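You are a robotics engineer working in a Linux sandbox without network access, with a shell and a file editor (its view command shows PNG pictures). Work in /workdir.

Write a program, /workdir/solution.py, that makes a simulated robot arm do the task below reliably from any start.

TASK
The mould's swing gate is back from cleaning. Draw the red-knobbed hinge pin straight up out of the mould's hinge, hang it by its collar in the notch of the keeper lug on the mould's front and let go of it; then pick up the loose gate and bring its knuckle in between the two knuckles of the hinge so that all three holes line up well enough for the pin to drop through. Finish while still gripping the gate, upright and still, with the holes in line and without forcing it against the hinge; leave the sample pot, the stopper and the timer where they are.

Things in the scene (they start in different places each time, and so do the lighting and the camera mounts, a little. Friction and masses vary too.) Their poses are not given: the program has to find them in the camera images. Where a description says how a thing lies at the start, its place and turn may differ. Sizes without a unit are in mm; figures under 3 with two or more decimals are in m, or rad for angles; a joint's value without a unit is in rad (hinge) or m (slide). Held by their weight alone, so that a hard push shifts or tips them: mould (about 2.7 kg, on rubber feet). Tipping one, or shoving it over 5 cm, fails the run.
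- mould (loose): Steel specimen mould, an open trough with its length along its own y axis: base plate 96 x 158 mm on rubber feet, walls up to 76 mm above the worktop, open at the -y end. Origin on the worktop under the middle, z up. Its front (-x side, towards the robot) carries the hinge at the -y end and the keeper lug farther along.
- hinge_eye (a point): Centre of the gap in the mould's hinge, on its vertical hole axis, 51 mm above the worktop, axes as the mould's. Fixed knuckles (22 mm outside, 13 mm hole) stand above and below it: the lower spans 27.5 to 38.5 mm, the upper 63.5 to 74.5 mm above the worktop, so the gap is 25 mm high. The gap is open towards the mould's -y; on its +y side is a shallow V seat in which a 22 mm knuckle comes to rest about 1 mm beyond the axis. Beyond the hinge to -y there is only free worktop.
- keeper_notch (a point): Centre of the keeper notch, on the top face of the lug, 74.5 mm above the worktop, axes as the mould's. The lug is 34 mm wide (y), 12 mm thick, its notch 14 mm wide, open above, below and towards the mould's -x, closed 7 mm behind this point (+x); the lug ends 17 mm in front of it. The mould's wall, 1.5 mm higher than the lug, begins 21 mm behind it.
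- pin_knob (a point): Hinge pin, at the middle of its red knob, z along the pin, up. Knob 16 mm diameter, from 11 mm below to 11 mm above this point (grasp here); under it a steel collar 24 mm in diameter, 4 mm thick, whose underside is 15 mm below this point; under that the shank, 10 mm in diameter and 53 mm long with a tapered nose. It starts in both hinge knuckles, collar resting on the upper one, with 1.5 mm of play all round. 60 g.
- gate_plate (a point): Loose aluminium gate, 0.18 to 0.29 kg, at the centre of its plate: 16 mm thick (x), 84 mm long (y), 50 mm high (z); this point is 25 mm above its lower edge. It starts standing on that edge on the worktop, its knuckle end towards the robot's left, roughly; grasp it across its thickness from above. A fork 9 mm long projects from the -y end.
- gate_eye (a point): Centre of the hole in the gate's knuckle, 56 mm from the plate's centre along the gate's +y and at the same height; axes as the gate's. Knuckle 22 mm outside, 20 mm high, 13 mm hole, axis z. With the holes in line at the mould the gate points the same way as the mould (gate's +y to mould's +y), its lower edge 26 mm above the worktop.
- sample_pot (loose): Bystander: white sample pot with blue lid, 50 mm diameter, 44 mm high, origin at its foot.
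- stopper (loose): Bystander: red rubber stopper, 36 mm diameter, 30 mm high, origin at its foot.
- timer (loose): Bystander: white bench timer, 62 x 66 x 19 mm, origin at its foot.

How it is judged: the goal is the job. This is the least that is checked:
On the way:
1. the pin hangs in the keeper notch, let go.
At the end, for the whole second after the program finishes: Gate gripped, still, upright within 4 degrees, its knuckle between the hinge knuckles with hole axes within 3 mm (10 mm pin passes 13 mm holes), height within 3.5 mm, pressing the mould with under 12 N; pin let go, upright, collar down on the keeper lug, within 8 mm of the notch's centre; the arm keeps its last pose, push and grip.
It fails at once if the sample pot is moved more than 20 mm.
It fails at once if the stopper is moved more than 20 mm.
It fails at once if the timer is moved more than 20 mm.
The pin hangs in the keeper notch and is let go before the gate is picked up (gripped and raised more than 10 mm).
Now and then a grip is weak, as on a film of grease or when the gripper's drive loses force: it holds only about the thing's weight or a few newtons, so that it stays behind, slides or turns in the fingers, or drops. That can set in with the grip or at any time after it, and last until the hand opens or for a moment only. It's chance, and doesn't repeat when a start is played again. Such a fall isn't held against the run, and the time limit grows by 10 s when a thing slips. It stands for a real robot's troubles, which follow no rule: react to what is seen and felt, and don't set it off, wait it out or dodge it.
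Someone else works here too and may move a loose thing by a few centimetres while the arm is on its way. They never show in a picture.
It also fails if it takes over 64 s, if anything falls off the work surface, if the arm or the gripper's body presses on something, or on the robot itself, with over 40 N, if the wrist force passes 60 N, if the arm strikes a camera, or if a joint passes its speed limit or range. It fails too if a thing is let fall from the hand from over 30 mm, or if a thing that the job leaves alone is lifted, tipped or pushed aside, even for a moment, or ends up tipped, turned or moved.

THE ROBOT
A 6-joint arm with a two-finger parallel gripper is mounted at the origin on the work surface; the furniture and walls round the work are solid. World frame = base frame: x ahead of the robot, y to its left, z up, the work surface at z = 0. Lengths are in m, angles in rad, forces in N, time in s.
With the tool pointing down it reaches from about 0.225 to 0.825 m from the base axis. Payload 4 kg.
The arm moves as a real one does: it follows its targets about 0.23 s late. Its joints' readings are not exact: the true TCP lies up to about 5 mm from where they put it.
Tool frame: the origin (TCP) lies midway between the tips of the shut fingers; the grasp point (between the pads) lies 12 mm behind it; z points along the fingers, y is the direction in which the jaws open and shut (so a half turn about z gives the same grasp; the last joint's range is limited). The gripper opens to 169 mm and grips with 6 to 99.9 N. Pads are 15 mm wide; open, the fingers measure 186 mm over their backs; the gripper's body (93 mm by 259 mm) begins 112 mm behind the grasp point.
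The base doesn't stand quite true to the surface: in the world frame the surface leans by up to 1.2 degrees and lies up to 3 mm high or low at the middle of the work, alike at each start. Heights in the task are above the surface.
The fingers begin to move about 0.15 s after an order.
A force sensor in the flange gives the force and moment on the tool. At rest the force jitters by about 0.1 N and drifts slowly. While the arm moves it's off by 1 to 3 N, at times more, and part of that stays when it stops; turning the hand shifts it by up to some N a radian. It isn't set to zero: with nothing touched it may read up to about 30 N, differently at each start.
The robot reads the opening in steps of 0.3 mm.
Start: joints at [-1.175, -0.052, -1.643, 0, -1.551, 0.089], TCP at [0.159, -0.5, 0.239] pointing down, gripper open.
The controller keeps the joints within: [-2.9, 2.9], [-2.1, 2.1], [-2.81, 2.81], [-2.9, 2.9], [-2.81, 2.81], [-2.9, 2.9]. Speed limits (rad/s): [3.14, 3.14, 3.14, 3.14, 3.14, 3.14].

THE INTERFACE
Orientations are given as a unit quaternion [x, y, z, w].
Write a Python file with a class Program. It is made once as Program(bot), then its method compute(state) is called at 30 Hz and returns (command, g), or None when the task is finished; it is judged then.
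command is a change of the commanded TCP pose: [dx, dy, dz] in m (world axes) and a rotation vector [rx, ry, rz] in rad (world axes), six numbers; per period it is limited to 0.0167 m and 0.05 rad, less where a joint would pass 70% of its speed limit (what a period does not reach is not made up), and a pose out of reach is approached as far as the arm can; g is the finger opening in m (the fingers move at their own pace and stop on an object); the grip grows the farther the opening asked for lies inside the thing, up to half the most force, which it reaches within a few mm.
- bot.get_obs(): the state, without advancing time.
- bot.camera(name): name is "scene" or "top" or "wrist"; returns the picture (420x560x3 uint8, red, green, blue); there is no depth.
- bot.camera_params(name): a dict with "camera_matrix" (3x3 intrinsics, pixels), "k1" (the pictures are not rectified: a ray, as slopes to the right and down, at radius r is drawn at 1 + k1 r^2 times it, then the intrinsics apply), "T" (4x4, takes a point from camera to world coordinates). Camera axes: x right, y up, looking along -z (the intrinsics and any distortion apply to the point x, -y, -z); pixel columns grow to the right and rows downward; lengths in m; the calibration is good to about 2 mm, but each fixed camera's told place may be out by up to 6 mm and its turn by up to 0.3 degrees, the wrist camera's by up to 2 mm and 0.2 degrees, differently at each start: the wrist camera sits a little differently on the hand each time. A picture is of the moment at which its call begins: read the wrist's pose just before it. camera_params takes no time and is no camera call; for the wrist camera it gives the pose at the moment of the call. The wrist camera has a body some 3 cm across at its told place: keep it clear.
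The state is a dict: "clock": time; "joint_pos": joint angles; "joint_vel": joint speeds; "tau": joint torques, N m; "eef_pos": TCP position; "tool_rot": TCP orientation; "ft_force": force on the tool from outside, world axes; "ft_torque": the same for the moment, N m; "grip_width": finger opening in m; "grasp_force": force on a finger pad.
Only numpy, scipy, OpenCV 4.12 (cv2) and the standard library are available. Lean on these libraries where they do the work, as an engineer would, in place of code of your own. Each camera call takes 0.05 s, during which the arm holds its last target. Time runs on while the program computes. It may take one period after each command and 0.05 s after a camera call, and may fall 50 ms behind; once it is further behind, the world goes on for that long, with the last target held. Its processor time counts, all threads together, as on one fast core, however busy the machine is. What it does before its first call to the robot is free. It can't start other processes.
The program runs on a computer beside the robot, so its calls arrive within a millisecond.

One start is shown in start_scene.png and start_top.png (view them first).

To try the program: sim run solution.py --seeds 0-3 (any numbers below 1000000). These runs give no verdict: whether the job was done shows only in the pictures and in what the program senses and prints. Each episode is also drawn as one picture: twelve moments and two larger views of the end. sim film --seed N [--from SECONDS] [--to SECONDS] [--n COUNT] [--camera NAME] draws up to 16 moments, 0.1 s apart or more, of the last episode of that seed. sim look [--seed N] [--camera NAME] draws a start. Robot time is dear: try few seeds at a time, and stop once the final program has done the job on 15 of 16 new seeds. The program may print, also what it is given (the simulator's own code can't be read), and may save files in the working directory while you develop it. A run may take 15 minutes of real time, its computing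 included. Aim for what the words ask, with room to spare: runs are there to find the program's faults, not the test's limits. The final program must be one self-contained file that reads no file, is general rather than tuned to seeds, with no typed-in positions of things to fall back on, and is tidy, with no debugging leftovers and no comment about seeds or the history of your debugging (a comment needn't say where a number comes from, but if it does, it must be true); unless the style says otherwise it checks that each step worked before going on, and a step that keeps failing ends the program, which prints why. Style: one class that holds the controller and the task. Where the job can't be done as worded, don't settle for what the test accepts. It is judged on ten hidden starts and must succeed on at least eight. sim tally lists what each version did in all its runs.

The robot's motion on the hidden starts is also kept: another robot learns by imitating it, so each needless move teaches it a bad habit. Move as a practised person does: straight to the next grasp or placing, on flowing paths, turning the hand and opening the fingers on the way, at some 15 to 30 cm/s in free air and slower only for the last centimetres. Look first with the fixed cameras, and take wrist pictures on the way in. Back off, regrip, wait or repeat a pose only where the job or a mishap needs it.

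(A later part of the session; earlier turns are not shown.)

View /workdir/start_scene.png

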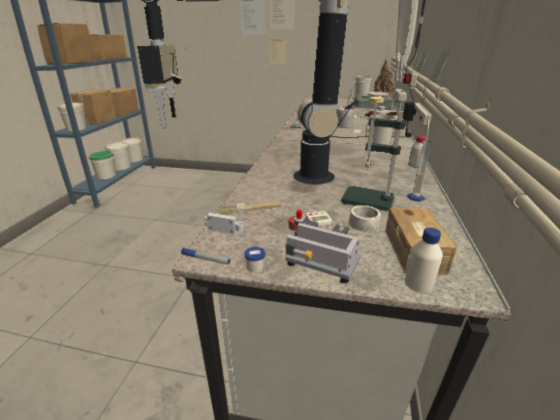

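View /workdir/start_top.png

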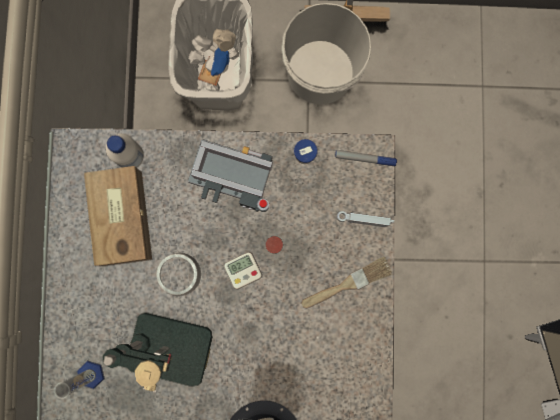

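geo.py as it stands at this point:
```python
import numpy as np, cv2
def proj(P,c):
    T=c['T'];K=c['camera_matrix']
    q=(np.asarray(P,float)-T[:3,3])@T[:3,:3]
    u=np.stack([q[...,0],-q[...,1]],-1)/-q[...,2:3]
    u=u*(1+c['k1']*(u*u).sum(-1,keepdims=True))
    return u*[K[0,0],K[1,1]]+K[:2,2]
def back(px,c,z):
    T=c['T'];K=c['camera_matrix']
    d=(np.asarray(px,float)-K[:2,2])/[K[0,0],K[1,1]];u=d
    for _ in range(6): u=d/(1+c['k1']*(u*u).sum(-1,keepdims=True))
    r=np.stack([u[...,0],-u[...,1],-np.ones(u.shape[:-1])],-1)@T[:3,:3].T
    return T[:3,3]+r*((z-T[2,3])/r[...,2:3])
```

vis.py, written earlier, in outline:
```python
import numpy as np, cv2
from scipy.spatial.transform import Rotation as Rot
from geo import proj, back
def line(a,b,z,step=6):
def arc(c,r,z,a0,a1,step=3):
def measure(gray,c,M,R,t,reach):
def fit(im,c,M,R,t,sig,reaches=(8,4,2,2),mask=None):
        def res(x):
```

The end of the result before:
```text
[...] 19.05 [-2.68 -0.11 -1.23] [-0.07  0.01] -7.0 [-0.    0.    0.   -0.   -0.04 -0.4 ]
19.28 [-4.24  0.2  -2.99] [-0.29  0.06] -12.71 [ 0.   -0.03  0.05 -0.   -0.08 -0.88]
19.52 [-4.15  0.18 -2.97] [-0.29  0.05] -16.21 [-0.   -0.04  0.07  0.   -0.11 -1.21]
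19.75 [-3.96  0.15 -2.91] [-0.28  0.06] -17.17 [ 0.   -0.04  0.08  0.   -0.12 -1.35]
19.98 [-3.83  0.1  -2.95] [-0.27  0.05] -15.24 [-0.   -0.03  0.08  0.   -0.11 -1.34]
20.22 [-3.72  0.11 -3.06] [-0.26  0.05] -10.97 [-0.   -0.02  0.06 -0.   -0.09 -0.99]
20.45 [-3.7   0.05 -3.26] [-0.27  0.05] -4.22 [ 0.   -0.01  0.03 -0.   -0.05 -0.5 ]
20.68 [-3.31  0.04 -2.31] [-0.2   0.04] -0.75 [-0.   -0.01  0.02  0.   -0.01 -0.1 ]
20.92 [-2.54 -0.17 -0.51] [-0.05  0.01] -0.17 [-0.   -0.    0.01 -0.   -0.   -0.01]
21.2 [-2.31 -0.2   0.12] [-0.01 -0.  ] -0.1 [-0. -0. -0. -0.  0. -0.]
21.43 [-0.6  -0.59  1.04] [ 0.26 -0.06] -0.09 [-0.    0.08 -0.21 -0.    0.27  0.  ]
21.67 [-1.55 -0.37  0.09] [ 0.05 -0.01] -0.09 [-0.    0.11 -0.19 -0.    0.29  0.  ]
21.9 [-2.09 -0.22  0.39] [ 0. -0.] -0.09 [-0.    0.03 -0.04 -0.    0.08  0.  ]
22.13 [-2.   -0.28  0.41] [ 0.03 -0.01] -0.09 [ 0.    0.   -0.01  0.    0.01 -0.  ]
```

```bash
cd /workdir; python3 -c "
import cv2,numpy as np,pickle,glob
from geo import *
from scipy.spatial.transform import Rotation as Ro
np.set_printoptions(precision=2,suppress=True)
fs=sorted(glob.glob('d0/*'))
r=[]
for f in fs[:3]:
    d=pickle.load(open(f,'rb'));im,c=d['wrist'];o=d['obs'];R=Ro.from_quat(o['tool_rot']).as_matrix()
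    print((c['T'][:3,3]-o['eef_pos'])@R*1e3,o['grip_width'])
    im=(255*(im[:,:,::-1]/255.)**.6).astype('u1')
    b=cv2.resize(im,None,fx=5,fy=5,interpolation=cv2.INTER_CUBIC)
    for s in(-1,1):
        for z in (0,-10,-20,-30,-40):
            for x in (-7.5,7.5):
                u=proj(R@np.array([x,s*84.55,z])*1e-3+o['eef_pos'],c);cv2.circle(b,tuple(((u+.5)*5).astype(int)),2,(0,255,0),-1)
    r.append(np.hstack([b[1200:1850,100:850],b[1200:1850,2250:]]))
cv2.imwrite('m.png',np.vstack(r))"
```

View /workdir/m.png

```text
[  83.52  -14.68 -224.5 ] 0.169092
[  83.52  -14.68 -224.56] 0.169092
[  83.52  -14.64 -224.55] 0.169092
```

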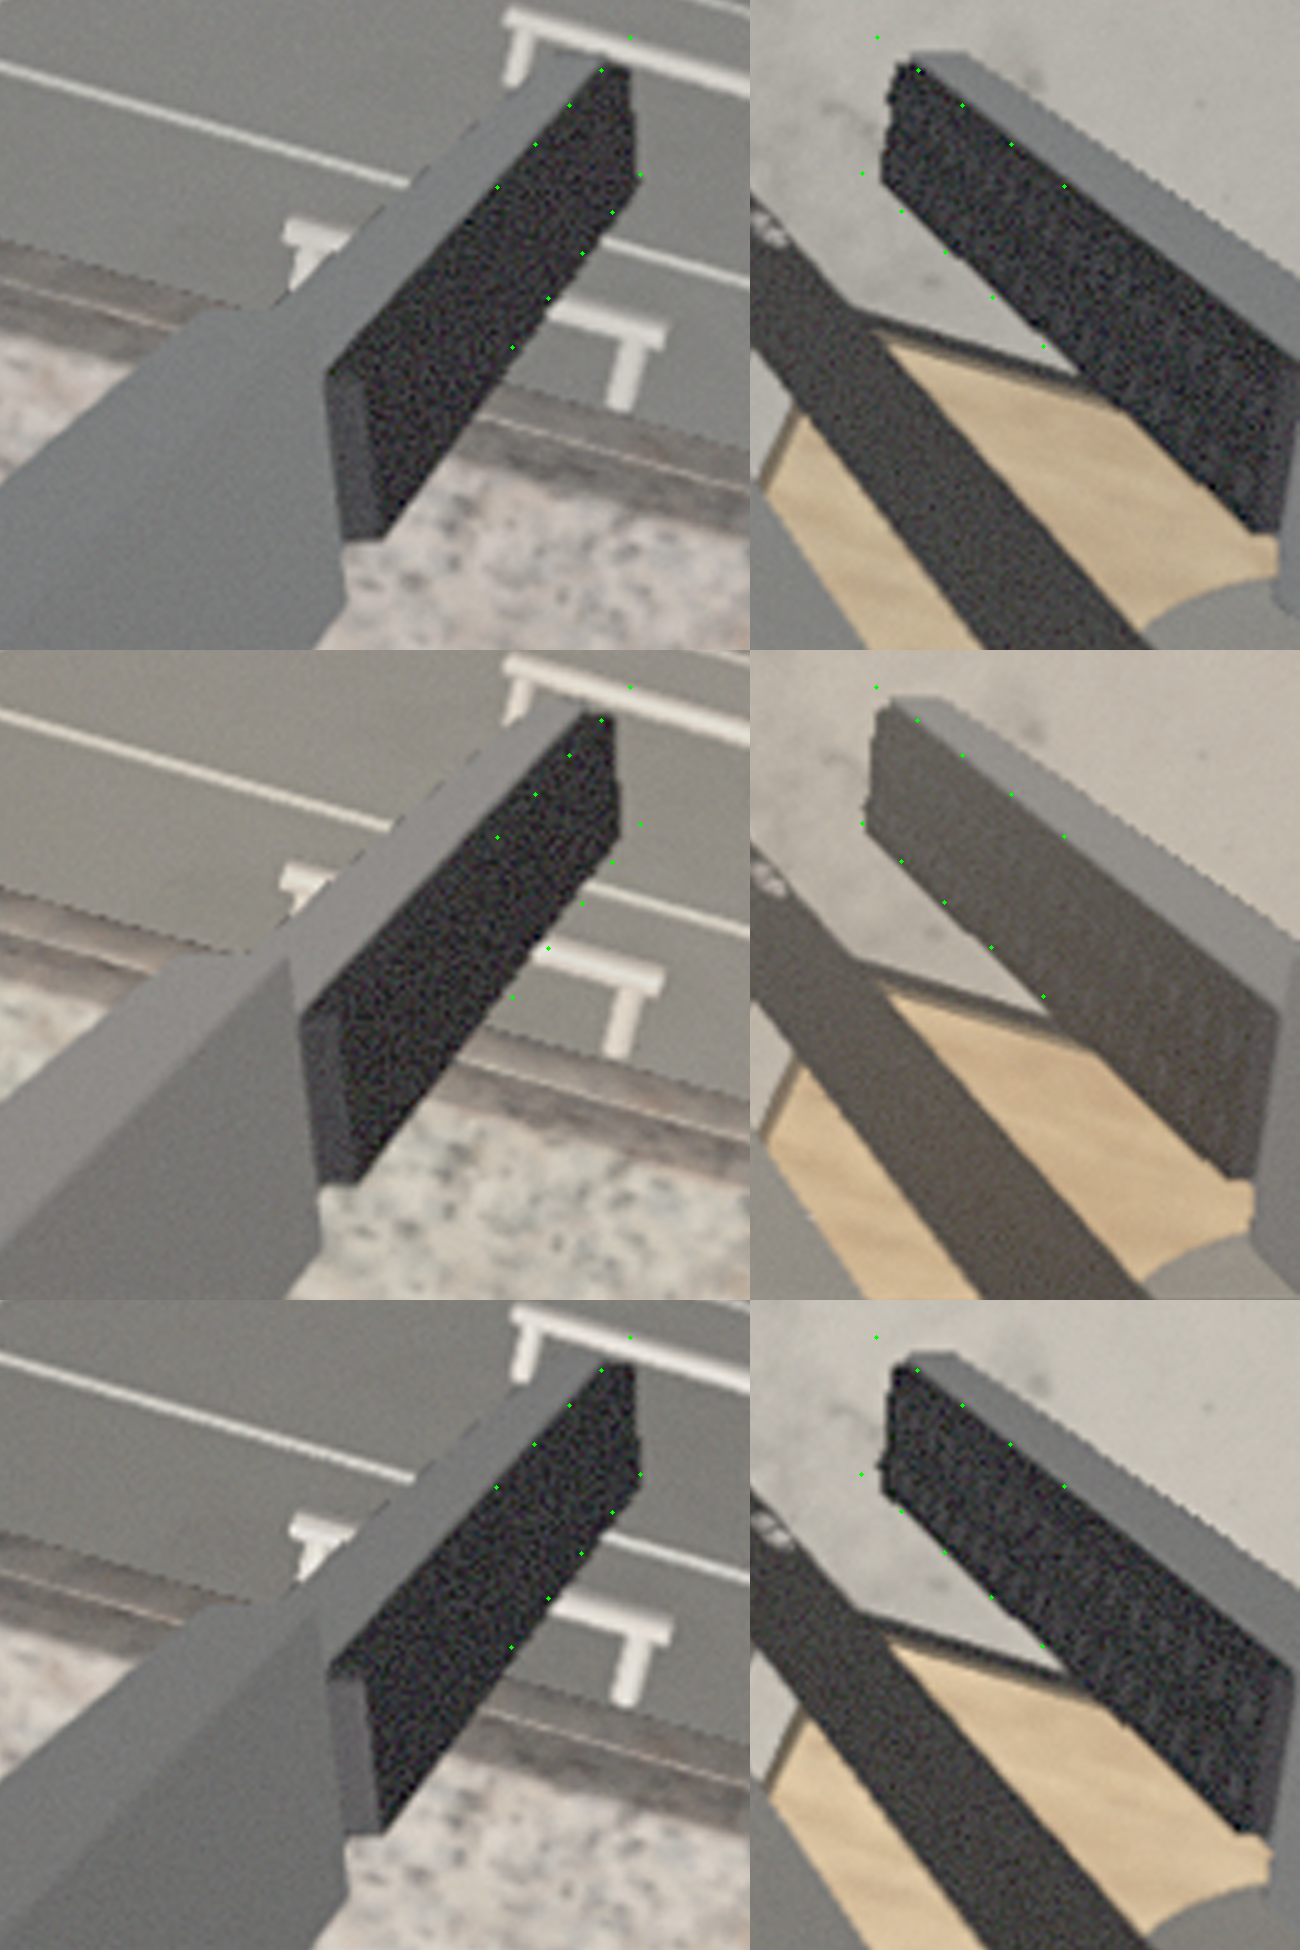

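```bash
cd /workdir; cat > pad.py <<'E'
from vis import *
import pickle,glob
np.set_printoptions(precision=2,suppress=True,linewidth=220)
def seg(a,b,step=4):
    a=np.array(a,float);b=np.array(b,float);n=max(1,round(np.linalg.norm(b-a)/step));t=(np.arange(n)+.5)/n
    return np.c_[a+np.outer(t,b-a),np.tile((b-a)/n/2,(n,1))]*MM
def pads(w,p):
    xt,yt,xb,zt=p;h=w/2;o=[]
    for s in(1,-1):
        for a,b in (((xt,h+yt,-7),(xt,h+yt,-45)),((xb,h,-45),(xb,h,-7)),((-5,h,zt),(5,h,zt))):
            a=np.array(a)*[1,s,1];b=np.array(b)*[1,s,1]
            o.append(seg(a,b,3) if s>0 else seg(b,a,3))
    return o
D=[pickle.load(open(f,'rb')) for f in sorted(glob.glob('d0/*'))]
def run(p,show=0):
    X=[];RR=[]
    for d in D:
        im,c=d['wrist'];o=d['obs'];R0=Rot.from_quat(o['tool_rot']).as_matrix();E=pads(o['grip_width']*1e3,p);M=np.vstack(E);lab=np.concatenate([[k]*len(v) for k,v in enumerate(E)])
        R,t,r,w,vis,q=fit(im,c,M,R0,o['eef_pos'],[.002]*3+[.003]*3,(7,4,2,2))
        X.append(np.r_[(t-o['eef_pos'])@R0*1e3,np.degrees(Rot.from_matrix(R0.T@R).as_rotvec())]);RR.append([np.median(r[lab==k]) for k in range(6)])
        if show: print(X[-1],((abs(r)<.6)&(w>.3)).mean().round(2),np.array(RR[-1]))
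    return np.array(X),np.array(RR)
p=np.array([6.5,2.5,-7.,-3.])
f=lambda p:(lambda X,RR:np.r_[X.mean(0)[[0,2]],RR.mean(0)*2])(*run(p))
for it in range(4):
    r=f(p);J=np.stack([(f(p+e*.3)-r)/.3 for e in np.eye(4)],1);p=p-np.linalg.solve(J.T@J+.01*np.eye(4),J.T@r);print(p,r)
X,_=run(p,1);print(X.mean(0),X.std(0))
E
python3 pad.py
```

```text
[ 5.06  4.39 -7.   -2.91] [ 0.26  0.1   0.1   0.18  0.1  -0.68 -1.08 -0.11]
[ 4.87  4.7  -6.91 -2.91] [ 0.08 -0.    0.05  0.15 -0.03 -0.05 -0.08 -0.  ]
[ 4.82  4.75 -6.91 -2.91] [-0.01 -0.   -0.01  0.04 -0.01  0.02 -0.01 -0.01]
[ 4.82  4.75 -6.91 -2.91] [-0.   -0.   -0.01  0.01 -0.01  0.02 -0.01 -0.01]
[-0.84  0.63 -0.05  0.09 -0.   -0.14] 1.0 [ 0.03  0.16 -0.08  0.07  0.03  0.2 ]
[-0.41 -1.06  0.11  0.01 -0.   -0.07] 1.0 [-0.08 -0.11  0.02 -0.05 -0.09  0.  ]
[-1.16  0.73  0.58 -0.09 -0.01  0.08] 1.0 [ 0.07  0.21  0.03  0.03  0.05 -0.11]
[ 0.33  0.25 -0.48  0.   -0.03 -0.06] 1.0 [ 0.    0.01  0.03  0.07  0.12 -0.01]
[ 0.71  0.33  2.03 -0.   -0.04 -0.14] 1.0 [-0.06 -0.1  -0.2   0.   -0.1  -0.02]
[ 1.77  0.75  1.21 -0.07  0.    0.  ] 1.0 [-0.05 -0.11  0.02  0.07  0.04 -0.13]
[ 0.18  0.85 -1.08 -0.   -0.01 -0.06] 1.0 [ 0.02  0.03 -0.05  0.02  0.03 -0.01]
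[ 0.15 -0.14 -0.08  0.01 -0.06 -0.09] 1.0 [ 0.01  0.02 -0.    0.03 -0.03  0.02]
[-0.2  -0.22 -0.17 -0.09 -0.02  0.07] 1.0 [ 0.04  0.09  0.04  0.01  0.03 -0.09]
[ 0.5   1.26 -0.01 -0.05  0.05  0.01] 1.0 [-0.01 -0.   -0.02 -0.05 -0.05  0.04]
[-0.78 -1.06  1.32  0.04  0.01 -0.08] 1.0 [-0.   -0.02 -0.15  0.11  0.07 -0.01]
[-1.34  1.13  0.97 -0.11 -0.04  0.07] 0.97 [ 0.09  0.37  0.03  0.06  0.02 -0.04]
[ 0.92 -0.02 -0.98  0.01 -0.01 -0.01] 1.0 [ 0.01  0.03  0.04 -0.02  0.    0.08]
[ 0.42  1.5  -0.43 -0.07  0.04  0.01] 1.0 [-0.   -0.05  0.07 -0.02 -0.02 -0.04]
[-0.5   0.55  0.09  0.02 -0.   -0.13] 1.0 [-0.09 -0.15 -0.01  0.08  0.11  0.05]
[ 0.48 -1.59 -0.93  0.02 -0.03  0.02] 0.98 [-0.06 -0.22 -0.07 -0.15 -0.22  0.05]
[-0.77  0.13 -0.58 -0.05 -0.01  0.06] 1.0 [-0.06 -0.22 -0.02 -0.12 -0.15 -0.06]
[ 1.47  0.07 -1.13 -0.09 -0.    0.09] 1.0 [ 0.03  0.05  0.09 -0.03 -0.04  0.05]
[-0.89  0.58 -0.96 -0.08  0.01  0.04] 1.0 [ 0.01  0.04  0.11  0.04  0.03 -0.02]
[-0.02 -0.8   0.55 -0.07  0.02  0.06] 1.0 [ 0.01  0.02 -0.    0.02 -0.01 -0.07]
[ 0.    0.19 -0.   -0.03 -0.01 -0.01] [0.83 0.8  0.86 0.05 0.03 0.07]
```

```bash
cd /workdir; cat > solution.py <<'E'
"""Move the mould's hinge pin to its keeper, then hold the gate in the hinge.

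Things are found by fitting edge models to the pictures: first in the top camera, then in
the wrist camera while the arm is on its way. Frames are 4x4 matrices. The mould's frame has
its origin on the worktop under the hinge axis, the gate's on its lower edge under the eye,
the pin's in the middle of the knob. Hand poses are [x, y, z, tilt x, tilt y, heading].
"""
import cv2
import numpy as np
from numpy.linalg import inv, norm
from scipy.spatial.transform import Rotation

cv2.setNumThreads(1)

MM, DEG, PERIOD = 1e-3, np.pi / 180, 1 / 30
UP = np.array([0.0, 0.0, 1.0])

# The parts.
KNOB_SEATED = 89.5 * MM                     # knob height with the collar on knuckle or lug
KNOB_TO_NOSE = 68 * MM
NOTCH = np.array([-7.5, 108.0]) * MM        # just in front of the notch's centre
GATE_HUNG = 26 * MM                         # the gate's lower edge with the holes in line
GATE_LENGTH, GATE_HEIGHT = 107 * MM, 50 * MM
GRIPPED_WIDTH = 16 * MM                     # both the knob and the gate's plate
BYSTANDERS = {"pot": ("blue", 25 * MM, 44 * MM), "stopper": ("red", 18 * MM, 30 * MM)}

# The motion.
FAST, CARRY, SLOW, CREEP = 0.28, 0.18, 0.09, 0.04
ACCELERATION = 0.8
LEVER = np.array([1, 1, 1, 0.2, 0.2, 0.2])  # weighs turns against travel
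LAGS = np.array([0.029, 0.029, 0.029, 0.029, 0.128])
OPEN, SHUT = 32 * MM, 6 * MM
TOUCH = 6.0
TRIES = 4


def frame(x=0.0, y=0.0, z=0.0, turn=(0, 0, 0)):
    result = np.eye(4)
    result[:3, :3] = Rotation.from_rotvec(turn).as_matrix()
    result[:3, 3] = x, y, z
    return result


def apply(transform, points):
    return np.asarray(points) @ transform[:3, :3].T + transform[:3, 3]


def heading(transform):
    return np.arctan2(transform[1, 0], transform[0, 0])


def wrap(angle):
    return (angle + np.pi) % (2 * np.pi) - np.pi


DOWN = frame(turn=(np.pi, 0, 0))
ALONG_Y = frame(turn=(0, 0, np.pi / 2)) @ DOWN   # hand down, its camera on a thing's +y side


def pose_to_frame(pose):
    return frame(*pose[:3], turn=(*pose[3:5], 0)) @ frame(turn=(0, 0, pose[5])) @ DOWN


def frame_to_pose(hand):
    """The heading is unwrapped about the arm's own bearing, as the last joint needs it."""
    axis = np.cross(UP, -hand[:3, 2])
    tilt = axis * np.arctan2(norm(axis), -hand[2, 2]) / max(norm(axis), 1e-12)
    bearing = np.arctan2(hand[1, 3], hand[0, 3])
    turn = bearing + wrap(heading(frame(turn=-tilt) @ hand) - bearing)
    return np.r_[hand[:3, 3], tilt[:2], turn]


def line(start, end, step=6.0, depth=0.0):
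    """Edge pieces [middle, half length vector, depth] from mm; the left side is the brighter.

    An edge with a depth is an outline, which is that much lower when its flank shows."""
    start, end = np.array(start, float), np.array(end, float)
    count = max(1, round(norm(end - start) / step))
    middles = start + np.outer((np.arange(count) + 0.5) / count, end - start)
    return np.c_[middles, np.tile((end - start) / count / 2, (count, 1)), np.full(count, depth)] * MM


def arc(radius, z, start, end, depth=0.0):
    """Edge pieces round the z axis, between two angles in degrees."""
    count = max(1, round(abs(end - start) * DEG * radius / 2.5))
    step = (end - start) * DEG / count
    angles = start * DEG + (np.arange(count) + 0.5) * step
    cos, sin, one = np.cos(angles), np.sin(angles), np.ones(count)
    half = radius * step / 3
    return np.c_[radius * cos, radius * sin, z * one, -half * sin, half * cos, 0 * one, depth * one] * MM


MOULD_EDGES = np.vstack([
    line((15.5, 157, 76), (15.5, 11, 76)), line((26.5, 11, 76), (26.5, 145, 76)),
    line((77.5, 145, 76), (77.5, 11, 76)), line((88.6, 11, 76), (88.6, 157, 76)),
    line((16.5, 9, 76), (25.5, 9, 76), 3), line((78.5, 9, 76), (87.5, 9, 76), 3),
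    line((87, 158, 76), (17, 158, 76)), line((29, 147, 76), (75, 147, 76)),
    line((2, 91.3, 74), (-21, 91.3, 74), depth=11), line((-21, 101.3, 74), (-1, 101.3, 74), depth=11),
    line((-1, 115.3, 74), (-21, 115.3, 74), depth=11), line((-21, 125.3, 74), (2, 125.3, 74), depth=11),
    line((-23, 92, 74), (-23, 100, 74), 4, 11), line((-23, 116, 74), (-23, 124, 74), 4, 11),
    line((1, 102, 74), (1, 114, 74), 4, 11), line((-11, 16, 74), (-11, 47, 74)),
])
GATE_EDGES = np.vstack([
    line((7.6, -96, 50), (7.6, -16, 50)), line((-7.6, -16, 50), (-7.6, -96, 50)),
    line((-7, -97.6, 50), (-3, -97.6, 50), 2), line((3, -97.6, 50), (7, -97.6, 50), 2),
    line((7, -14.6, 50), (-7, -14.6, 50), 2.5), arc(10.3, 35, -45, 225), arc(6.7, 35, 360, 0),
])
KNOB_EDGES = np.vstack([arc(7.9, 11, 0, 360), arc(7.9, -11, 30, 150)])


def pad_edges(width):
    """The outline of both dark finger pads in the tool frame."""
    y = width / MM / 2
    right = [((4.8, y + 4.75, -7), (4.8, y + 4.75, -45)), ((-6.9, y, -45), (-6.9, y, -7)),
             ((-5, y, -2.9), (5, y, -2.9))]
    left = [(np.multiply(b, (1, -1, 1)), np.multiply(a, (1, -1, 1))) for a, b in right]
    return np.vstack([line(a, b, 3) for a, b in right + left])


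class Program:
    def __init__(self, bot):
        self.bot = bot
        self.state = bot.get_obs()
        self.goal = frame_to_pose(self.hand())      # where the hand should be by now
        self.velocity = np.zeros(6)
        self.sent = self.goal.copy()                # the goal plus the correction, as commanded
        self.correction = np.zeros(6)
        self.lagged = np.tile(self.goal, (len(LAGS), 1))
        self.lag_clock = self.state["clock"]
        self.opening = self.state["grip_width"]
        self.tare = self.state["ft_force"]
        self.last_look = -np.inf

        self.camera_shift = np.zeros(3)
        self.mould = self.gate = self.pin = None
        self.lean_doubt = 0.7 * DEG
        self.seen = {"mould": -np.inf, "gate": -np.inf}
        self.bystanders = {}
        self.held = None                            # the gripped thing in the tool frame
        self.slipped = False
        self.task = self.do_job()

    def compute(self, state):
        self.state = state
        try:
            next(self.task)
        except StopIteration:
            return None
        except RuntimeError as reason:
            print(f"Giving up: {reason}")
            return None
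        return self.command(), self.opening

    # ------------------------------------------------------------------ the task

    def do_job(self):
        self.survey()
        yield from self.retry(self.hang_pin, "the pin could not be hung in the keeper")
        yield from self.retry(self.mount_gate, "the gate could not be brought into the hinge")
        print("Done: the pin hangs in the keeper and the gate's hole is in line.")

    def retry(self, step, failure):
        for _ in range(TRIES):
            trouble = yield from step()
            if trouble is None:
                return
            print(f"{self.state['clock']:.1f} s: {trouble}")
        raise RuntimeError(failure)

    def hang_pin(self):
        """Take the pin from the hinge to the keeper. Returns what went wrong, if anything."""
        def seated(xy, lift=0.0):
            return self.mould @ frame(*xy, KNOB_SEATED + lift)

        def grasp():
            return seated((0, 0), -6.5 * MM) @ ALONG_Y

        def carried(xy, lift):
            nose = apply(self.held, -KNOB_TO_NOSE * UP)
            return lambda: seated(xy, lift - KNOB_TO_NOSE) @ ALONG_Y @ frame(*-nose)

        self.opening = OPEN
        if not (yield from self.approach(grasp, 30 * MM, "mould", self.watch_mould)):
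            yield from self.back_off(40 * MM)
            return "the way down to the pin was blocked"
        if not (yield from self.grip()):
            yield from self.back_off(40 * MM)
            return "the fingers missed the knob"
        view = self.view("wrist")
        self.track_mould(view)
        self.pin, quality, _ = self.fit(view, "red", KNOB_EDGES, seated((0, 0)), (2, 2, 0.2, 0.2, 0.2, 0.01))
        self.held = inv(view["hand"]) @ self.pin
        self.log("pin", quality, (inv(self.mould) @ self.pin)[:3, 3] / MM, self.held[:3, 3] / MM)
        start = (inv(self.mould) @ self.pin)[:2, 3] / 2

        clear = 64 * MM
        legs = [(start, clear, SLOW, 8 * MM, 9 * MM), (NOTCH, clear, CARRY, 2 * MM, 3 * MM),
                (NOTCH, 8 * MM, SLOW, 5 * MM, None), (NOTCH, 0.3 * MM, CREEP, 0.3 * MM, 1 * MM)]
        for xy, lift, speed, near, arrive in legs:
            self.tare = self.state["ft_force"]
            ok = yield from self.move(lambda: carried(xy, lift)(), speed, near, arrive, self.watch_pin, TOUCH)
            if not ok:
                break
        self.log("pin end", ok, (inv(self.mould) @ self.hand() @ self.held)[:3, 3] / MM)
        yield from self.release()
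        yield from self.back_off(30 * MM, 15 * MM)
        view = self.view("wrist")
        self.track_mould(view)
        self.pin, quality, _ = self.fit(view, "red", KNOB_EDGES, seated(NOTCH), (4, 4, 0.5, 2, 2, 0.01))
        self.log("pin hung", quality, (inv(self.mould) @ self.pin)[:3, 3] / MM)
        return None

    def mount_gate(self):
        """Bring the gate's knuckle into the hinge. Returns what went wrong, if anything."""
        def grasp():
            return self.gate @ frame(0, -52 * MM, 24 * MM) @ ALONG_Y

        self.opening = OPEN
        self.track_gate(self.view("top"))
        if not (yield from self.approach(grasp, 40 * MM, "gate", self.watch_gate)):
            yield from self.back_off(50 * MM)
            return "the way down to the gate was blocked"
        if not (yield from self.grip()):
            yield from self.back_off(50 * MM)
            return "the fingers missed the gate"
        view = self.view("wrist")
        self.gate, quality, _ = self.fit(view, "grey", GATE_EDGES, self.gate, (2, 2, 0.1, 0.1, 0.1, 2))
        self.held = inv(view["hand"]) @ self.gate
        self.log("gate held", quality, self.held[:3, 3] / MM, (inv(self.mould) @ self.gate)[:3, 3] / MM)

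        swing = self.choose_swing()

        def hung(back, height):
            return self.mould @ frame(turn=(0, 0, swing)) @ frame(0, -back, height)

        height = self.carry_height(hung(32 * MM, 0))
        self.log("swing", swing / DEG, height, self.bystanders)
        lifted = self.gate @ frame(z=height)
        legs = [(lambda: lifted, SLOW, 10 * MM, None),
                (lambda: hung(32 * MM, height), CARRY, 5 * MM, 10 * MM),
                (lambda: hung(30 * MM, GATE_HUNG), SLOW, 1 * MM, 1.5 * MM),
                (lambda: hung(0, GATE_HUNG), CREEP, 0.2 * MM, 0.5 * MM)]
        for place, speed, near, arrive in legs:
            self.tare = self.state["ft_force"]
            ok = yield from self.move(lambda: place() @ inv(self.held), speed, near, arrive,
                                      self.watch_held_gate, TOUCH + 2)
            self.log("leg", ok, (inv(self.mould) @ self.hand() @ self.held)[:3, 3] / MM)
            if not ok:
                break
        return None

    def log(self, *items):
        pass

    # ------------------------------------------------------------------ planning

    def clearances(self, gate):
        """(gap, height) of each bystander beside the gate's footprint."""
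        for name, (centre, doubt) in self.bystanders.items():
            _, radius, height = BYSTANDERS[name]
            x, y, _ = apply(inv(gate), centre)
            yield np.hypot(x, y - np.clip(y, 8 * MM - GATE_LENGTH, 0)) - radius - 9 * MM - doubt, height

    def choose_swing(self):
        """The least turn about the hinge axis at which the gate clears the bystanders."""
        def gap(swing):
            gate = self.mould @ frame(turn=(0, 0, swing))
            gaps = [gap for back in (0, 32 * MM) for gap, _ in self.clearances(gate @ frame(y=-back))]
            return min(gaps + [10 * MM])

        swings = sorted(np.arange(-50, 51) * DEG, key=abs)
        best = max(swings, key=gap)
        if gap(best) <= 0:
            raise RuntimeError("the bystanders leave no room for the gate at the hinge")
        return best

    def carry_height(self, end):
        """How high the gate's lower edge must travel from where it stands to `end`."""
        height = GATE_HUNG + 4 * MM
        for share in np.linspace(0, 1, 20):
            place = (1 - share) * self.gate[:3, 3] + share * end[:3, 3]
            turn = heading(self.gate) + share * wrap(heading(end) - heading(self.gate))
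            for gap, top in self.clearances(frame(*place, turn=(0, 0, turn))):
                if gap < 9 * MM:
                    height = max(height, top + 12 * MM)
        return height

    # ------------------------------------------------------------------ motion

    def hand(self):
        return frame(*self.state["eef_pos"], turn=Rotation.from_quat(self.state["tool_rot"]).as_rotvec())

    def command(self):
        """Follow the goal, cancelling what the arm strays from its known lag (joint friction)."""
        self.state = self.bot.get_obs()
        elapsed, self.lag_clock = self.state["clock"] - self.lag_clock, self.state["clock"]
        for _ in range(round(elapsed * 240)):
            self.lagged += (np.vstack([self.sent, self.lagged[:-1]]) - self.lagged) / (240 * LAGS[:, None])
        stray = frame_to_pose(self.hand()) - self.lagged[-1]
        self.correction += 0.3 * (np.clip(-stray, -5 * MM, 5 * MM) - self.correction)
        step = self.goal + self.correction - self.sent
        step /= max(1, norm(step[:3]) / 0.016, norm(step[3:]) / 0.048)
        turn = pose_to_frame(self.sent + step)[:3, :3] @ pose_to_frame(self.sent)[:3, :3].T
        self.sent = self.sent + step
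        return np.r_[step[:3], Rotation.from_matrix(turn).as_rotvec()]

    @staticmethod
    def distance(offset):
        offset = offset * LEVER
        return max(norm(offset[:3]), norm(offset[3:]))

    def steer(self, target, speed):
        """Advance the goal one period towards a pose; the velocity carries over between legs."""
        offset = target - self.goal
        distance = max(self.distance(offset), 1e-9)
        speed = min(speed, np.sqrt(ACCELERATION * distance), 10 * distance)
        change = offset / distance * speed - self.velocity
        self.velocity += change / max(1, self.distance(change) / (ACCELERATION * PERIOD))
        self.goal = self.goal + self.velocity * PERIOD

    def move(self, target, speed, near, arrive=None, watch=None, limit=None):
        """Head for the frame `target()` until the goal is `near` it and the hand within `arrive`.

        `watch` is called a few times a second. Returns False, with the hand stopped, if it
        reports a slip, if the force rises by `limit`, or if the hand does not get there."""
        deadline = self.state["clock"] + 8
        while True:
            if watch and self.state["clock"] - self.last_look > 0.24:
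                self.last_look = self.state["clock"]
                watch()
            pose = frame_to_pose(target())
            pushed = limit and norm(self.state["ft_force"] - self.tare) > limit
            if pushed or self.slipped or self.state["clock"] > deadline:
                self.stop()
                return False
            if self.distance(pose - self.goal) < near and (
                    arrive is None or self.distance(pose - frame_to_pose(self.hand())) < arrive):
                return True
            self.steer(pose, speed)
            yield

    def stop(self):
        self.goal = frame_to_pose(self.hand())
        self.velocity[:] = 0

    def approach(self, grasp, clearance, name, watch):
        """Swoop to `clearance` above a grasp and, with the thing freshly seen, go down to it."""
        def above():
            target = grasp()
            aside = norm(target[:2, 3] - self.goal[:2])
            return frame(z=clearance + min(0.6 * aside, 60 * MM)) @ target

        if not (yield from self.move(above, FAST, 5 * MM, 14 * MM, watch)):
            return False
        if self.state["clock"] - self.seen[name] > 0.6:
            return False
        self.tare = self.state["ft_force"]
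        return (yield from self.move(grasp, SLOW, 1 * MM, 2.5 * MM, watch, TOUCH + 2))

    def back_off(self, height, near=10 * MM):
        self.opening = OPEN
        target = frame(z=height) @ pose_to_frame(self.goal)
        yield from self.move(lambda: target, CARRY, near)

    def wait(self, done, longest):
        """Come to rest until `done()`; returns whether it came true in time."""
        deadline = self.state["clock"] + longest
        rest = self.goal + self.velocity * 0.1
        while not done():
            if self.state["clock"] > deadline:
                return False
            self.steer(rest, SLOW)
            yield
        return True

    def gripping(self):
        return abs(self.state["grip_width"] - GRIPPED_WIDTH) < 3 * MM

    def grip(self):
        self.opening = SHUT
        yield from self.wait(lambda: self.state["grasp_force"] > 30, 0.7)
        return self.gripping()

    def release(self):
        self.opening, self.held, self.slipped = OPEN, None, False
        yield from self.wait(lambda: self.state["grip_width"] > GRIPPED_WIDTH + 5 * MM, 0.7)

    # ------------------------------------------------------------------ keeping track of things

    def survey(self):
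        """Find everything in the top camera, and the wrist camera's true place from the pads."""
        view = self.view("top")
        turns = np.arange(-60, 61, 4) * DEG
        found = []
        for name, edges in (("mould", MOULD_EDGES), ("gate", GATE_EDGES)):
            guess = self.search(view, edges, frame(x=0.5), 0.3, turns)
            place, quality, _ = self.fit(view, "grey", edges, guess, (5, 5, 0.1, 0.01, 0.01, 5), (3, 2, 2))
            self.log(name, quality, place[:3, 3] / MM, heading(place) / DEG)
            if quality < 0.5:
                raise RuntimeError(f"the {name} is not to be seen in the top camera")
            found.append(place)
        self.mould, self.gate = found
        self.track_bystanders(view)

        view = self.view("wrist")
        view["shields"] = []
        pads, quality, _ = self.fit(view, "grey", pad_edges(self.state["grip_width"]), view["hand"],
                                    (2, 2, 2, 0.15, 0.15, 0.15))
        if quality > 0.7:
            self.camera_shift = -(inv(view["hand"]) @ pads)[:3, 3]
        self.log("camera", quality, self.camera_shift / MM)

    def watch_mould(self):
        if self.in_sight(MOULD_EDGES, self.mould) > 40:
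            view = self.view("wrist")
            self.track_mould(view)
            self.track_bystanders(view)

    def watch_gate(self):
        view = self.view("wrist")
        self.track_gate(view)
        self.track_mould(view)
        self.track_bystanders(view)

    def watch_pin(self):
        view = self.view("wrist")
        self.track_mould(view)
        pin, quality, _ = self.fit(view, "red", KNOB_EDGES, view["hand"] @ self.held, (0.3, 0.3, 4, 1, 1, 0.01))
        self.log("  pin in hand", quality, (inv(view["hand"]) @ pin)[:3, 3] / MM)

    def watch_held_gate(self):
        view = self.view("wrist")
        self.track_mould(view)
        self.track_bystanders(view)
        gate, quality, _ = self.fit(view, "grey", GATE_EDGES, view["hand"] @ self.held, (0.5, 2, 3, 3, 0.3, 0.5))
        moved = inv(view["hand"] @ self.held) @ gate
        self.log("  gate in hand", quality, moved[:3, 3] / MM, Rotation.from_matrix(moved[:3, :3]).as_rotvec() / DEG)

    def track_mould(self, view):
        lean = self.lean_doubt / DEG
        result = self.track(view, MOULD_EDGES, self.mould, (4, 4, 2, lean, lean, 2))
        if result:
            self.mould, doubt = result
            self.lean_doubt = max(doubt[3:5].max(), 0.05 * DEG)
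            self.seen["mould"] = self.state["clock"]
            self.log("  mould", self.mould[:3, 3] / MM, self.mould[:2, 2] / DEG, heading(self.mould) / DEG, self.lean_doubt / DEG)

    def track_gate(self, view):
        on_worktop = inv(self.mould) @ self.gate
        guess = self.mould @ frame(*on_worktop[:2, 3], turn=(0, 0, heading(on_worktop)))
        result = self.track(view, GATE_EDGES, guess, (4, 4, 1.5, 0.05, 0.05, 2))
        if result:
            self.gate = result[0]
            self.seen["gate"] = self.state["clock"]
            self.log("  gate", self.gate[:3, 3] / MM, heading(self.gate) / DEG, (inv(self.mould) @ self.gate)[2, 3] / MM)

    def track(self, view, edges, place, doubt):
        """Refit a thing where it was; failing that, look round about in case it was moved."""
        if self.visible(view, apply(place, edges[:, :3])).sum() < 22:
            return None
        fitted, quality, spread = self.fit(view, "grey", edges, place, doubt)
        self.log("    q", quality, self.visible(view, apply(place, edges[:, :3])).sum())
        if quality < 0.7:
            guess = self.search(view, edges, place, 70 * MM, np.arange(-28, 29, 4) * DEG)
            fitted, quality, spread = self.fit(view, "grey", edges, guess, doubt)
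            self.log("    searched q", quality)
        return (fitted, spread) if quality >= 0.7 else None

    def track_bystanders(self, view):
        """Find the pot's lid and the stopper's top as whole discs of their colour and size."""
        for name, (colour, radius, height) in BYSTANDERS.items():
            mask = (self.channel(view, colour) > 28).astype(np.uint8)
            for contour in cv2.findContours(mask, cv2.RETR_EXTERNAL, cv2.CHAIN_APPROX_NONE)[0]:
                if len(contour) < 30:
                    continue
                rim = self.onto_plane(view, contour[:, 0], height + self.mould[2, 3])
                outline = (rim[:, :2] / MM).astype(np.float32)
                centre, size = cv2.minEnclosingCircle(outline)
                if abs(size * MM / radius - 1) < 0.15 and cv2.contourArea(outline) > 0.8 * np.pi * size ** 2:
                    doubt = 0.0 if view["name"] == "wrist" else 8 * MM
                    self.bystanders[name] = np.r_[np.multiply(centre, MM), rim[0, 2]], doubt

    # ------------------------------------------------------------------ pictures

    def view(self, name, picture=True):
        """A camera's picture with its calibration and the parts of it that the hand hides."""
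        self.state = self.bot.get_obs()
        view = dict(self.bot.camera_params(name), name=name, hand=self.hand(), shields=[], last_row=415)
        if name == "wrist":
            view["T"] = frame(*view["hand"][:3, :3] @ self.camera_shift) @ view["T"]
            view["last_row"] = 328
            inner = self.state["grip_width"] / 2 - 0.5 * MM
            finger = np.array([(x, inner + y, z) for x in (-9 * MM, 9 * MM) for y, z in (
                (0, 0), (10 * MM, 0), (0, -60 * MM), (20 * MM, -60 * MM))])
            for side in (1, -1):
                self.shield(view, apply(view["hand"], finger * (1, side, 1)))
        if picture:
            view["rgb"] = self.bot.camera(name)
        return view

    def shield(self, view, corners):
        view["shields"].append(cv2.convexHull(self.project(view, corners).astype(np.float32)))

    def visible(self, view, points):
        pixels = self.project(view, points)
        shown = np.all((pixels > 4) & (pixels < (555, view["last_row"])), axis=1)
        for shield in view["shields"]:
            shown[shown] = [cv2.pointPolygonTest(shield, tuple(pixel), False) < 0 for pixel in pixels[shown]]
        return shown

    def in_sight(self, edges, place):
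        return self.visible(self.view("wrist", picture=False), apply(place, edges[:, :3])).sum()

    @staticmethod
    def channel(view, colour):
        if colour not in view:
            red, green, blue = cv2.split(view["rgb"].astype(np.float32))
            plane = {"grey": lambda: (red + green + blue) / 3, "red": lambda: red - np.maximum(green, blue),
                     "blue": lambda: blue - np.maximum(red, green)}[colour]()
            view[colour] = cv2.GaussianBlur(plane, (0, 0), 0.6)
        return view[colour]

    @staticmethod
    def project(view, points):
        local = (points - view["T"][:3, 3]) @ view["T"][:3, :3]
        slopes = local[..., :2] * (1, -1) / np.maximum(-local[..., 2:], 1e-3)
        slopes = slopes * (1 + view["k1"] * np.minimum((slopes ** 2).sum(-1, keepdims=True), 2))
        return slopes * np.diag(view["camera_matrix"])[:2] + view["camera_matrix"][:2, 2]

    @staticmethod
    def onto_plane(view, pixels, z):
        slopes = cv2.undistortPoints(np.asarray(pixels, float).reshape(-1, 1, 2), view["camera_matrix"],
                                     np.array([view["k1"], 0, 0, 0]))[:, 0]
        rays = np.c_[slopes * (1, -1), -np.ones(len(slopes))] @ view["T"][:3, :3].T
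        return view["T"][:3, 3] + rays * (z - view["T"][2, 3]) / rays[:, 2:]

    def search(self, view, edges, near, radius, turns):
        """The place within `radius` of `near`, at one of `turns`, that best explains the edges."""
        cell = 2 * MM
        middle = np.median(edges[:, :3], axis=0)
        half = int(norm(edges[:, :2] - middle[:2], axis=1).max() / cell) + 4
        reach = int(radius / cell)
        steps = np.arange(-reach - half, reach + half + 1) * cell
        x, y = np.meshgrid(steps, steps)
        pixels = self.project(view, apply(near, np.dstack([x, y, 0 * x]) + middle)).astype(np.float32)
        grey = self.channel(view, "grey")[:view["last_row"]]
        if view["name"] == "wrist":
            grey = cv2.blur(grey, (3, 3))
        plan = cv2.remap(grey, pixels, None, cv2.INTER_LINEAR, borderMode=cv2.BORDER_REPLICATE)
        slope = np.dstack([cv2.Sobel(plan, -1, 1, 0), cv2.Sobel(plan, -1, 0, 1)])
        slope /= norm(slope, axis=2, keepdims=True) + 80
        camera = apply(inv(near), view["T"][:3, 3]) - middle
        best = -np.inf, None
        for turn in turns:
            turned = frame(turn=(0, 0, turn))
            points, along = apply(turned, edges[:, :3] - middle), apply(turned, edges[:, 3:6])
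            points += (camera - points) * (points[:, 2:] / (points[:, 2:] - camera[2]))
            template = np.zeros((2 * half + 1, 2 * half + 1, 2), np.float32)
            for share in (-0.67, 0, 0.67):
                column, row = np.clip(np.round((points + share * along)[:, :2] / cell).astype(int).T + half, 0, 2 * half)
                np.add.at(template, (row, column), np.cross(UP, along)[:, :2] / norm(along, axis=1)[:, None])
            _, score, _, spot = cv2.minMaxLoc(cv2.matchTemplate(slope, template, cv2.TM_CCORR))
            if score > best[0]:
                shift = (np.array(spot) - reach) * cell
                best = score, near @ frame(*middle + np.r_[shift, 0]) @ turned @ frame(*-middle)
        return best[1]

    def find_edges(self, view, colour, edges, place, reach):
        """For each edge piece: its point, where the picture shows it, its normal and its weight."""
        points = edges[:, :3].copy()
        camera = apply(inv(place), view["T"][:3, 3])
        points[:, 2] -= edges[:, 6] * (np.sum((camera - points) * np.cross(UP, edges[:, 3:6]), axis=1) > 0)
        pixels = self.project(view, apply(place, points))
        along = self.project(view, apply(place, points + edges[:, 3:6])) - pixels
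        normals = along[:, ::-1] * (1, -1) / norm(along, axis=1)[:, None]
        offsets = np.arange(-reach - 1, reach + 1.1, 0.5)
        grid = (pixels[:, None, None] + normals[:, None, None] * offsets[:, None, None]
                + along[:, None, None] * np.linspace(-0.8, 0.8, 5)[:, None])
        samples = cv2.remap(self.channel(view, colour), grid.reshape(len(edges), -1, 2).astype(np.float32),
                            None, cv2.INTER_LINEAR).reshape(len(edges), -1, 5).mean(axis=2)
        rises, offsets = samples[:, 2:] - samples[:, :-2], offsets[1:-1]
        peak = np.argmax((rises * np.exp(-0.5 * (offsets / reach) ** 2))[:, 1:-1], axis=1) + 1
        before, top, after = (rises[np.arange(len(edges)), peak + k] for k in (-1, 0, 1))
        fine = np.clip(0.5 * (before - after) / np.minimum(before - 2 * top + after, -1e-6), -1, 1)
        found = pixels + normals * (offsets[peak] + 0.5 * fine)[:, None]
        shown = self.visible(view, apply(place, points))
        return points[shown], found[shown], normals[shown], np.clip((top[shown] - 2) / 10, 0, 1)

    def fit(self, view, colour, edges, guess, doubt, reaches=(8, 4, 2, 2)):
        """Robustly fit a thing's edges, starting from `guess`, which is trusted to within `doubt`
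        (mm and degrees, in the thing's axes). Returns the frame, the share of edges that
        match, and the remaining doubt (m and rad)."""
        prior = np.diag((np.array(doubt) * np.repeat([MM, DEG], 3)) ** -2.0)
        change, place = np.zeros(6), guess
        for reach in reaches:
            points, found, normals, weights = self.find_edges(view, colour, edges, place, reach)
            if len(points) < 8:
                return guess, 0.0, np.diag(prior) ** -0.5
            pixels = self.project(view, apply(place, points))
            errors = np.sum((pixels - found) * normals, axis=1)
            motions = np.stack([np.broadcast_to(axis, points.shape) for axis in np.eye(3)]
                               + [np.cross(axis, points) for axis in np.eye(3)])
            nudged = self.project(view, apply(place, points + 1e-5 * motions))
            jacobian = np.sum((nudged - pixels) * normals, axis=2).T / 1e-5
            step = np.zeros(6)
            for scale in reach * np.array([1.0, 0.6, 0.4, 0.3]):
                trust = weights / (1 + ((errors + jacobian @ step) / scale) ** 2) ** 2 / 0.5 ** 2
                information = jacobian.T @ (jacobian * trust[:, None]) + prior
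                step = -np.linalg.solve(information, jacobian.T @ (trust * errors) + prior @ change)
            change += step
            place = guess @ frame(*change[:3], turn=change[3:])
        quality = np.mean((abs(errors + jacobian @ step) < 0.8) & (weights > 0.15))
        return place, quality, np.sqrt(np.diag(inv(information)))
E
cat > devtail.py <<'E'

import pickle, os, time
np.set_printoptions(precision=2, suppress=True, linewidth=200)
_Base = Program
class Program(_Base):
    def __init__(s, bot):
        s.L=[];s.V=[];s.S=[];s.id=str(time.time_ns())
        super().__init__(bot)
    def log(s,*a):
        s.L.append(f"{s.state['clock']:.2f} "+' '.join(f'{x:.2f}' if isinstance(x,float) else str(x) for x in a))
        if not a[0].startswith(' '): print(s.L[-1])
    def view(s,name,picture=True):
        v=super().view(name,picture)
        if picture: s.V.append(dict(v,state=s.state,mould=s.mould,gate=s.gate,held=s.held))
        return v
    def compute(s,st):
        t=time.process_time()
        try: r=super().compute(st)
        except Exception:
            import traceback;print(traceback.format_exc());r=None
        s.S.append(dict(st,goal=s.goal.copy(),corr=s.correction.copy(),cpu=time.process_time()-t,open=s.opening,cmd=None if r is None else r[0]))
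        if r is None:
            if not hasattr(s,'fin'):
                s.view('wrist');s.view('scene')
            os.makedirs('runs',exist_ok=True);pickle.dump((s.L,s.V,s.S),open(f'runs/{s.id}.pk','wb'));print('ID',s.id)
        return r
E
cat > off.py <<'E'
import pickle,glob,time,sys
import numpy as np, solution as S
np.set_printoptions(precision=2, suppress=True, linewidth=200)
class Bot:
    def __init__(s,d): s.d=d
    def get_obs(s): return s.d['obs']
    def camera(s,n): return s.d[n][0]
    def camera_params(s,n): return s.d[n][1]
for f in sorted(glob.glob('d0/*')):
    p=S.Program(Bot(pickle.load(open(f,'rb'))));o=[];p.log=lambda *a:o.append(' '.join(f'{x:.2f}' if isinstance(x,float) else str(x) for x in a))
    t=time.process_time();p.survey();print(round(time.process_time()-t,2),*o,{k:(v[0][:2]*1e3).round() for k,v in p.bystanders.items()})
E
python3 off.py
```

```text
0.99 mould 0.99 [423.58   4.01  -0.  ] -16.89 gate 0.99 [461.93 -86.6    0.  ] -30.70 camera 1.00 [ 0.83 -0.67  0.12] {'pot': array([591., -75.]), 'stopper': array([395., -46.])}
0.96 mould 0.94 [507.13  28.67  -0.  ] 15.42 gate 1.00 [491.73 -61.74  -0.  ] 13.65 camera 1.00 [ 0.41  1.06 -0.08] {'pot': array([552., -36.]), 'stopper': array([345.,  17.])}
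0.99 mould 0.97 [456.84  29.94   0.  ] -14.12 gate 1.00 [450.9  -23.04  -0.  ] -7.90 camera 1.00 [ 1.14 -0.73 -0.54] {'pot': array([562., -96.]), 'stopper': array([376.,  -5.])}
0.9 mould 0.94 [519.11  31.76  -0.  ] 2.87 gate 0.99 [ 468.79 -158.18   -0.  ] -6.80 camera 1.00 [-0.35 -0.26  0.47] {'pot': array([599., -98.]), 'stopper': array([352., -11.])}
0.73 mould 0.99 [443.82 -39.29  -0.  ] -14.73 gate 1.00 [ 540.99 -125.23   -0.  ] -5.85 camera 1.00 [-0.73 -0.36 -1.94] {'pot': array([ 447., -145.]), 'stopper': array([395.,  25.])}
0.76 mould 0.96 [470.41 -32.68  -0.  ] -7.59 gate 0.99 [ 527.13 -146.66    0.  ] -23.58 camera 1.00 [-1.78 -0.74 -1.15] {'pot': array([ 434., -198.]), 'stopper': array([389., -18.])}
0.74 mould 0.98 [460.16  17.73  -0.  ] -4.08 gate 0.99 [438.29 -61.77   0.  ] 28.90 camera 1.00 [-0.19 -0.85  1.07] {'pot': array([534., -46.]), 'stopper': array([344.,  -3.])}
0.77 mould 0.98 [475.35  46.28  -0.  ] -9.23 gate 0.99 [ 445.61 -165.57    0.  ] -28.04 camera 1.00 [-0.17  0.12  0.07] {'pot': array([590., -63.]), 'stopper': array([410., -35.])}
0.98 mould 0.95 [513.    22.82   0.  ] 9.96 gate 0.99 [500.44 -44.28   0.  ] -10.20 camera 1.00 [0.19 0.23 0.16] {'pot': array([ 560., -100.]), 'stopper': array([406.,   2.])}
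0.97 mould 0.96 [546.03 -21.65   0.  ] 9.44 gate 0.99 [515.53 -89.34   0.  ] -13.28 camera 1.00 [-0.49 -1.26  0.03] {'pot': array([591., -80.]), 'stopper': array([354.,  11.])}
0.99 mould 0.98 [448.42  41.16  -0.  ] -12.28 gate 1.00 [ 414.85 -127.89   -0.  ] -12.70 camera 1.00 [ 0.77  1.05 -1.32] {'pot': array([558., -71.]), 'stopper': array([395.,  17.])}
0.92 mould 0.98 [413.5  -61.14  -0.  ] -16.12 gate 0.99 [ 403.22 -144.18   -0.  ] -11.05 camera 1.00 [ 1.31 -1.15 -0.92] {'pot': array([580., -89.]), 'stopper': array([383.,   0.])}
0.92 mould 0.96 [501.27  66.24  -0.  ] -11.32 gate 1.00 [595.72   2.35   0.  ] 14.34 camera 1.00 [-0.92  0.02  0.95] {'pot': array([542., -53.]), 'stopper': array([399., -29.])}
0.85 mould 0.94 [508.52 -60.78   0.  ] -8.21 gate 1.00 [ 468.61 -153.52   -0.  ] 11.12 camera 1.00 [-0.42 -1.51  0.45] {'pot': array([ 530., -135.]), 'stopper': array([358., -20.])}
0.62 mould 0.96 [477.34  53.55  -0.  ] 12.63 gate 0.99 [564.69 -64.51  -0.  ] -22.51 camera 1.00 [ 0.5  -0.57 -0.09] {'pot': array([484., -24.]), 'stopper': array([331., -25.])}
0.62 mould 0.98 [436.4  -27.11  -0.  ] -15.60 gate 0.99 [ 437.6 -122.1    0. ] 24.05 camera 1.00 [-0.48  1.6   0.88] {'pot': array([591., -72.]), 'stopper': array([366.,   9.])}
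0.71 mould 0.94 [500.   -29.91   0.  ] -5.27 gate 1.00 [459.13 -86.03  -0.  ] 18.57 camera 1.00 [ 0.78 -0.09  0.58] {'pot': array([586., -89.]), 'stopper': array([386., -58.])}
0.63 mould 0.94 [502.24 -76.48  -0.  ] -4.59 gate 0.99 [ 517.24 -146.68   -0.  ] 3.67 camera 1.00 [-1.48 -0.07  1.1 ] {'pot': array([468.,   7.]), 'stopper': array([364.,   4.])}
0.63 mould 0.97 [481.79  56.02  -0.01] -14.52 gate 0.99 [ 409.45 -114.12   -0.  ] 21.12 camera 1.00 [ 0.89 -0.56  0.95] {'pot': array([563., -85.]), 'stopper': array([352., -42.])}
0.64 mould 0.97 [493.02  74.34  -0.  ] -15.12 gate 1.00 [ 499.29 -107.26   -0.  ] 2.50 camera 1.00 [ 0.01  0.81 -0.54] {'pot': array([557., -50.]), 'stopper': array([405., -15.])}
```

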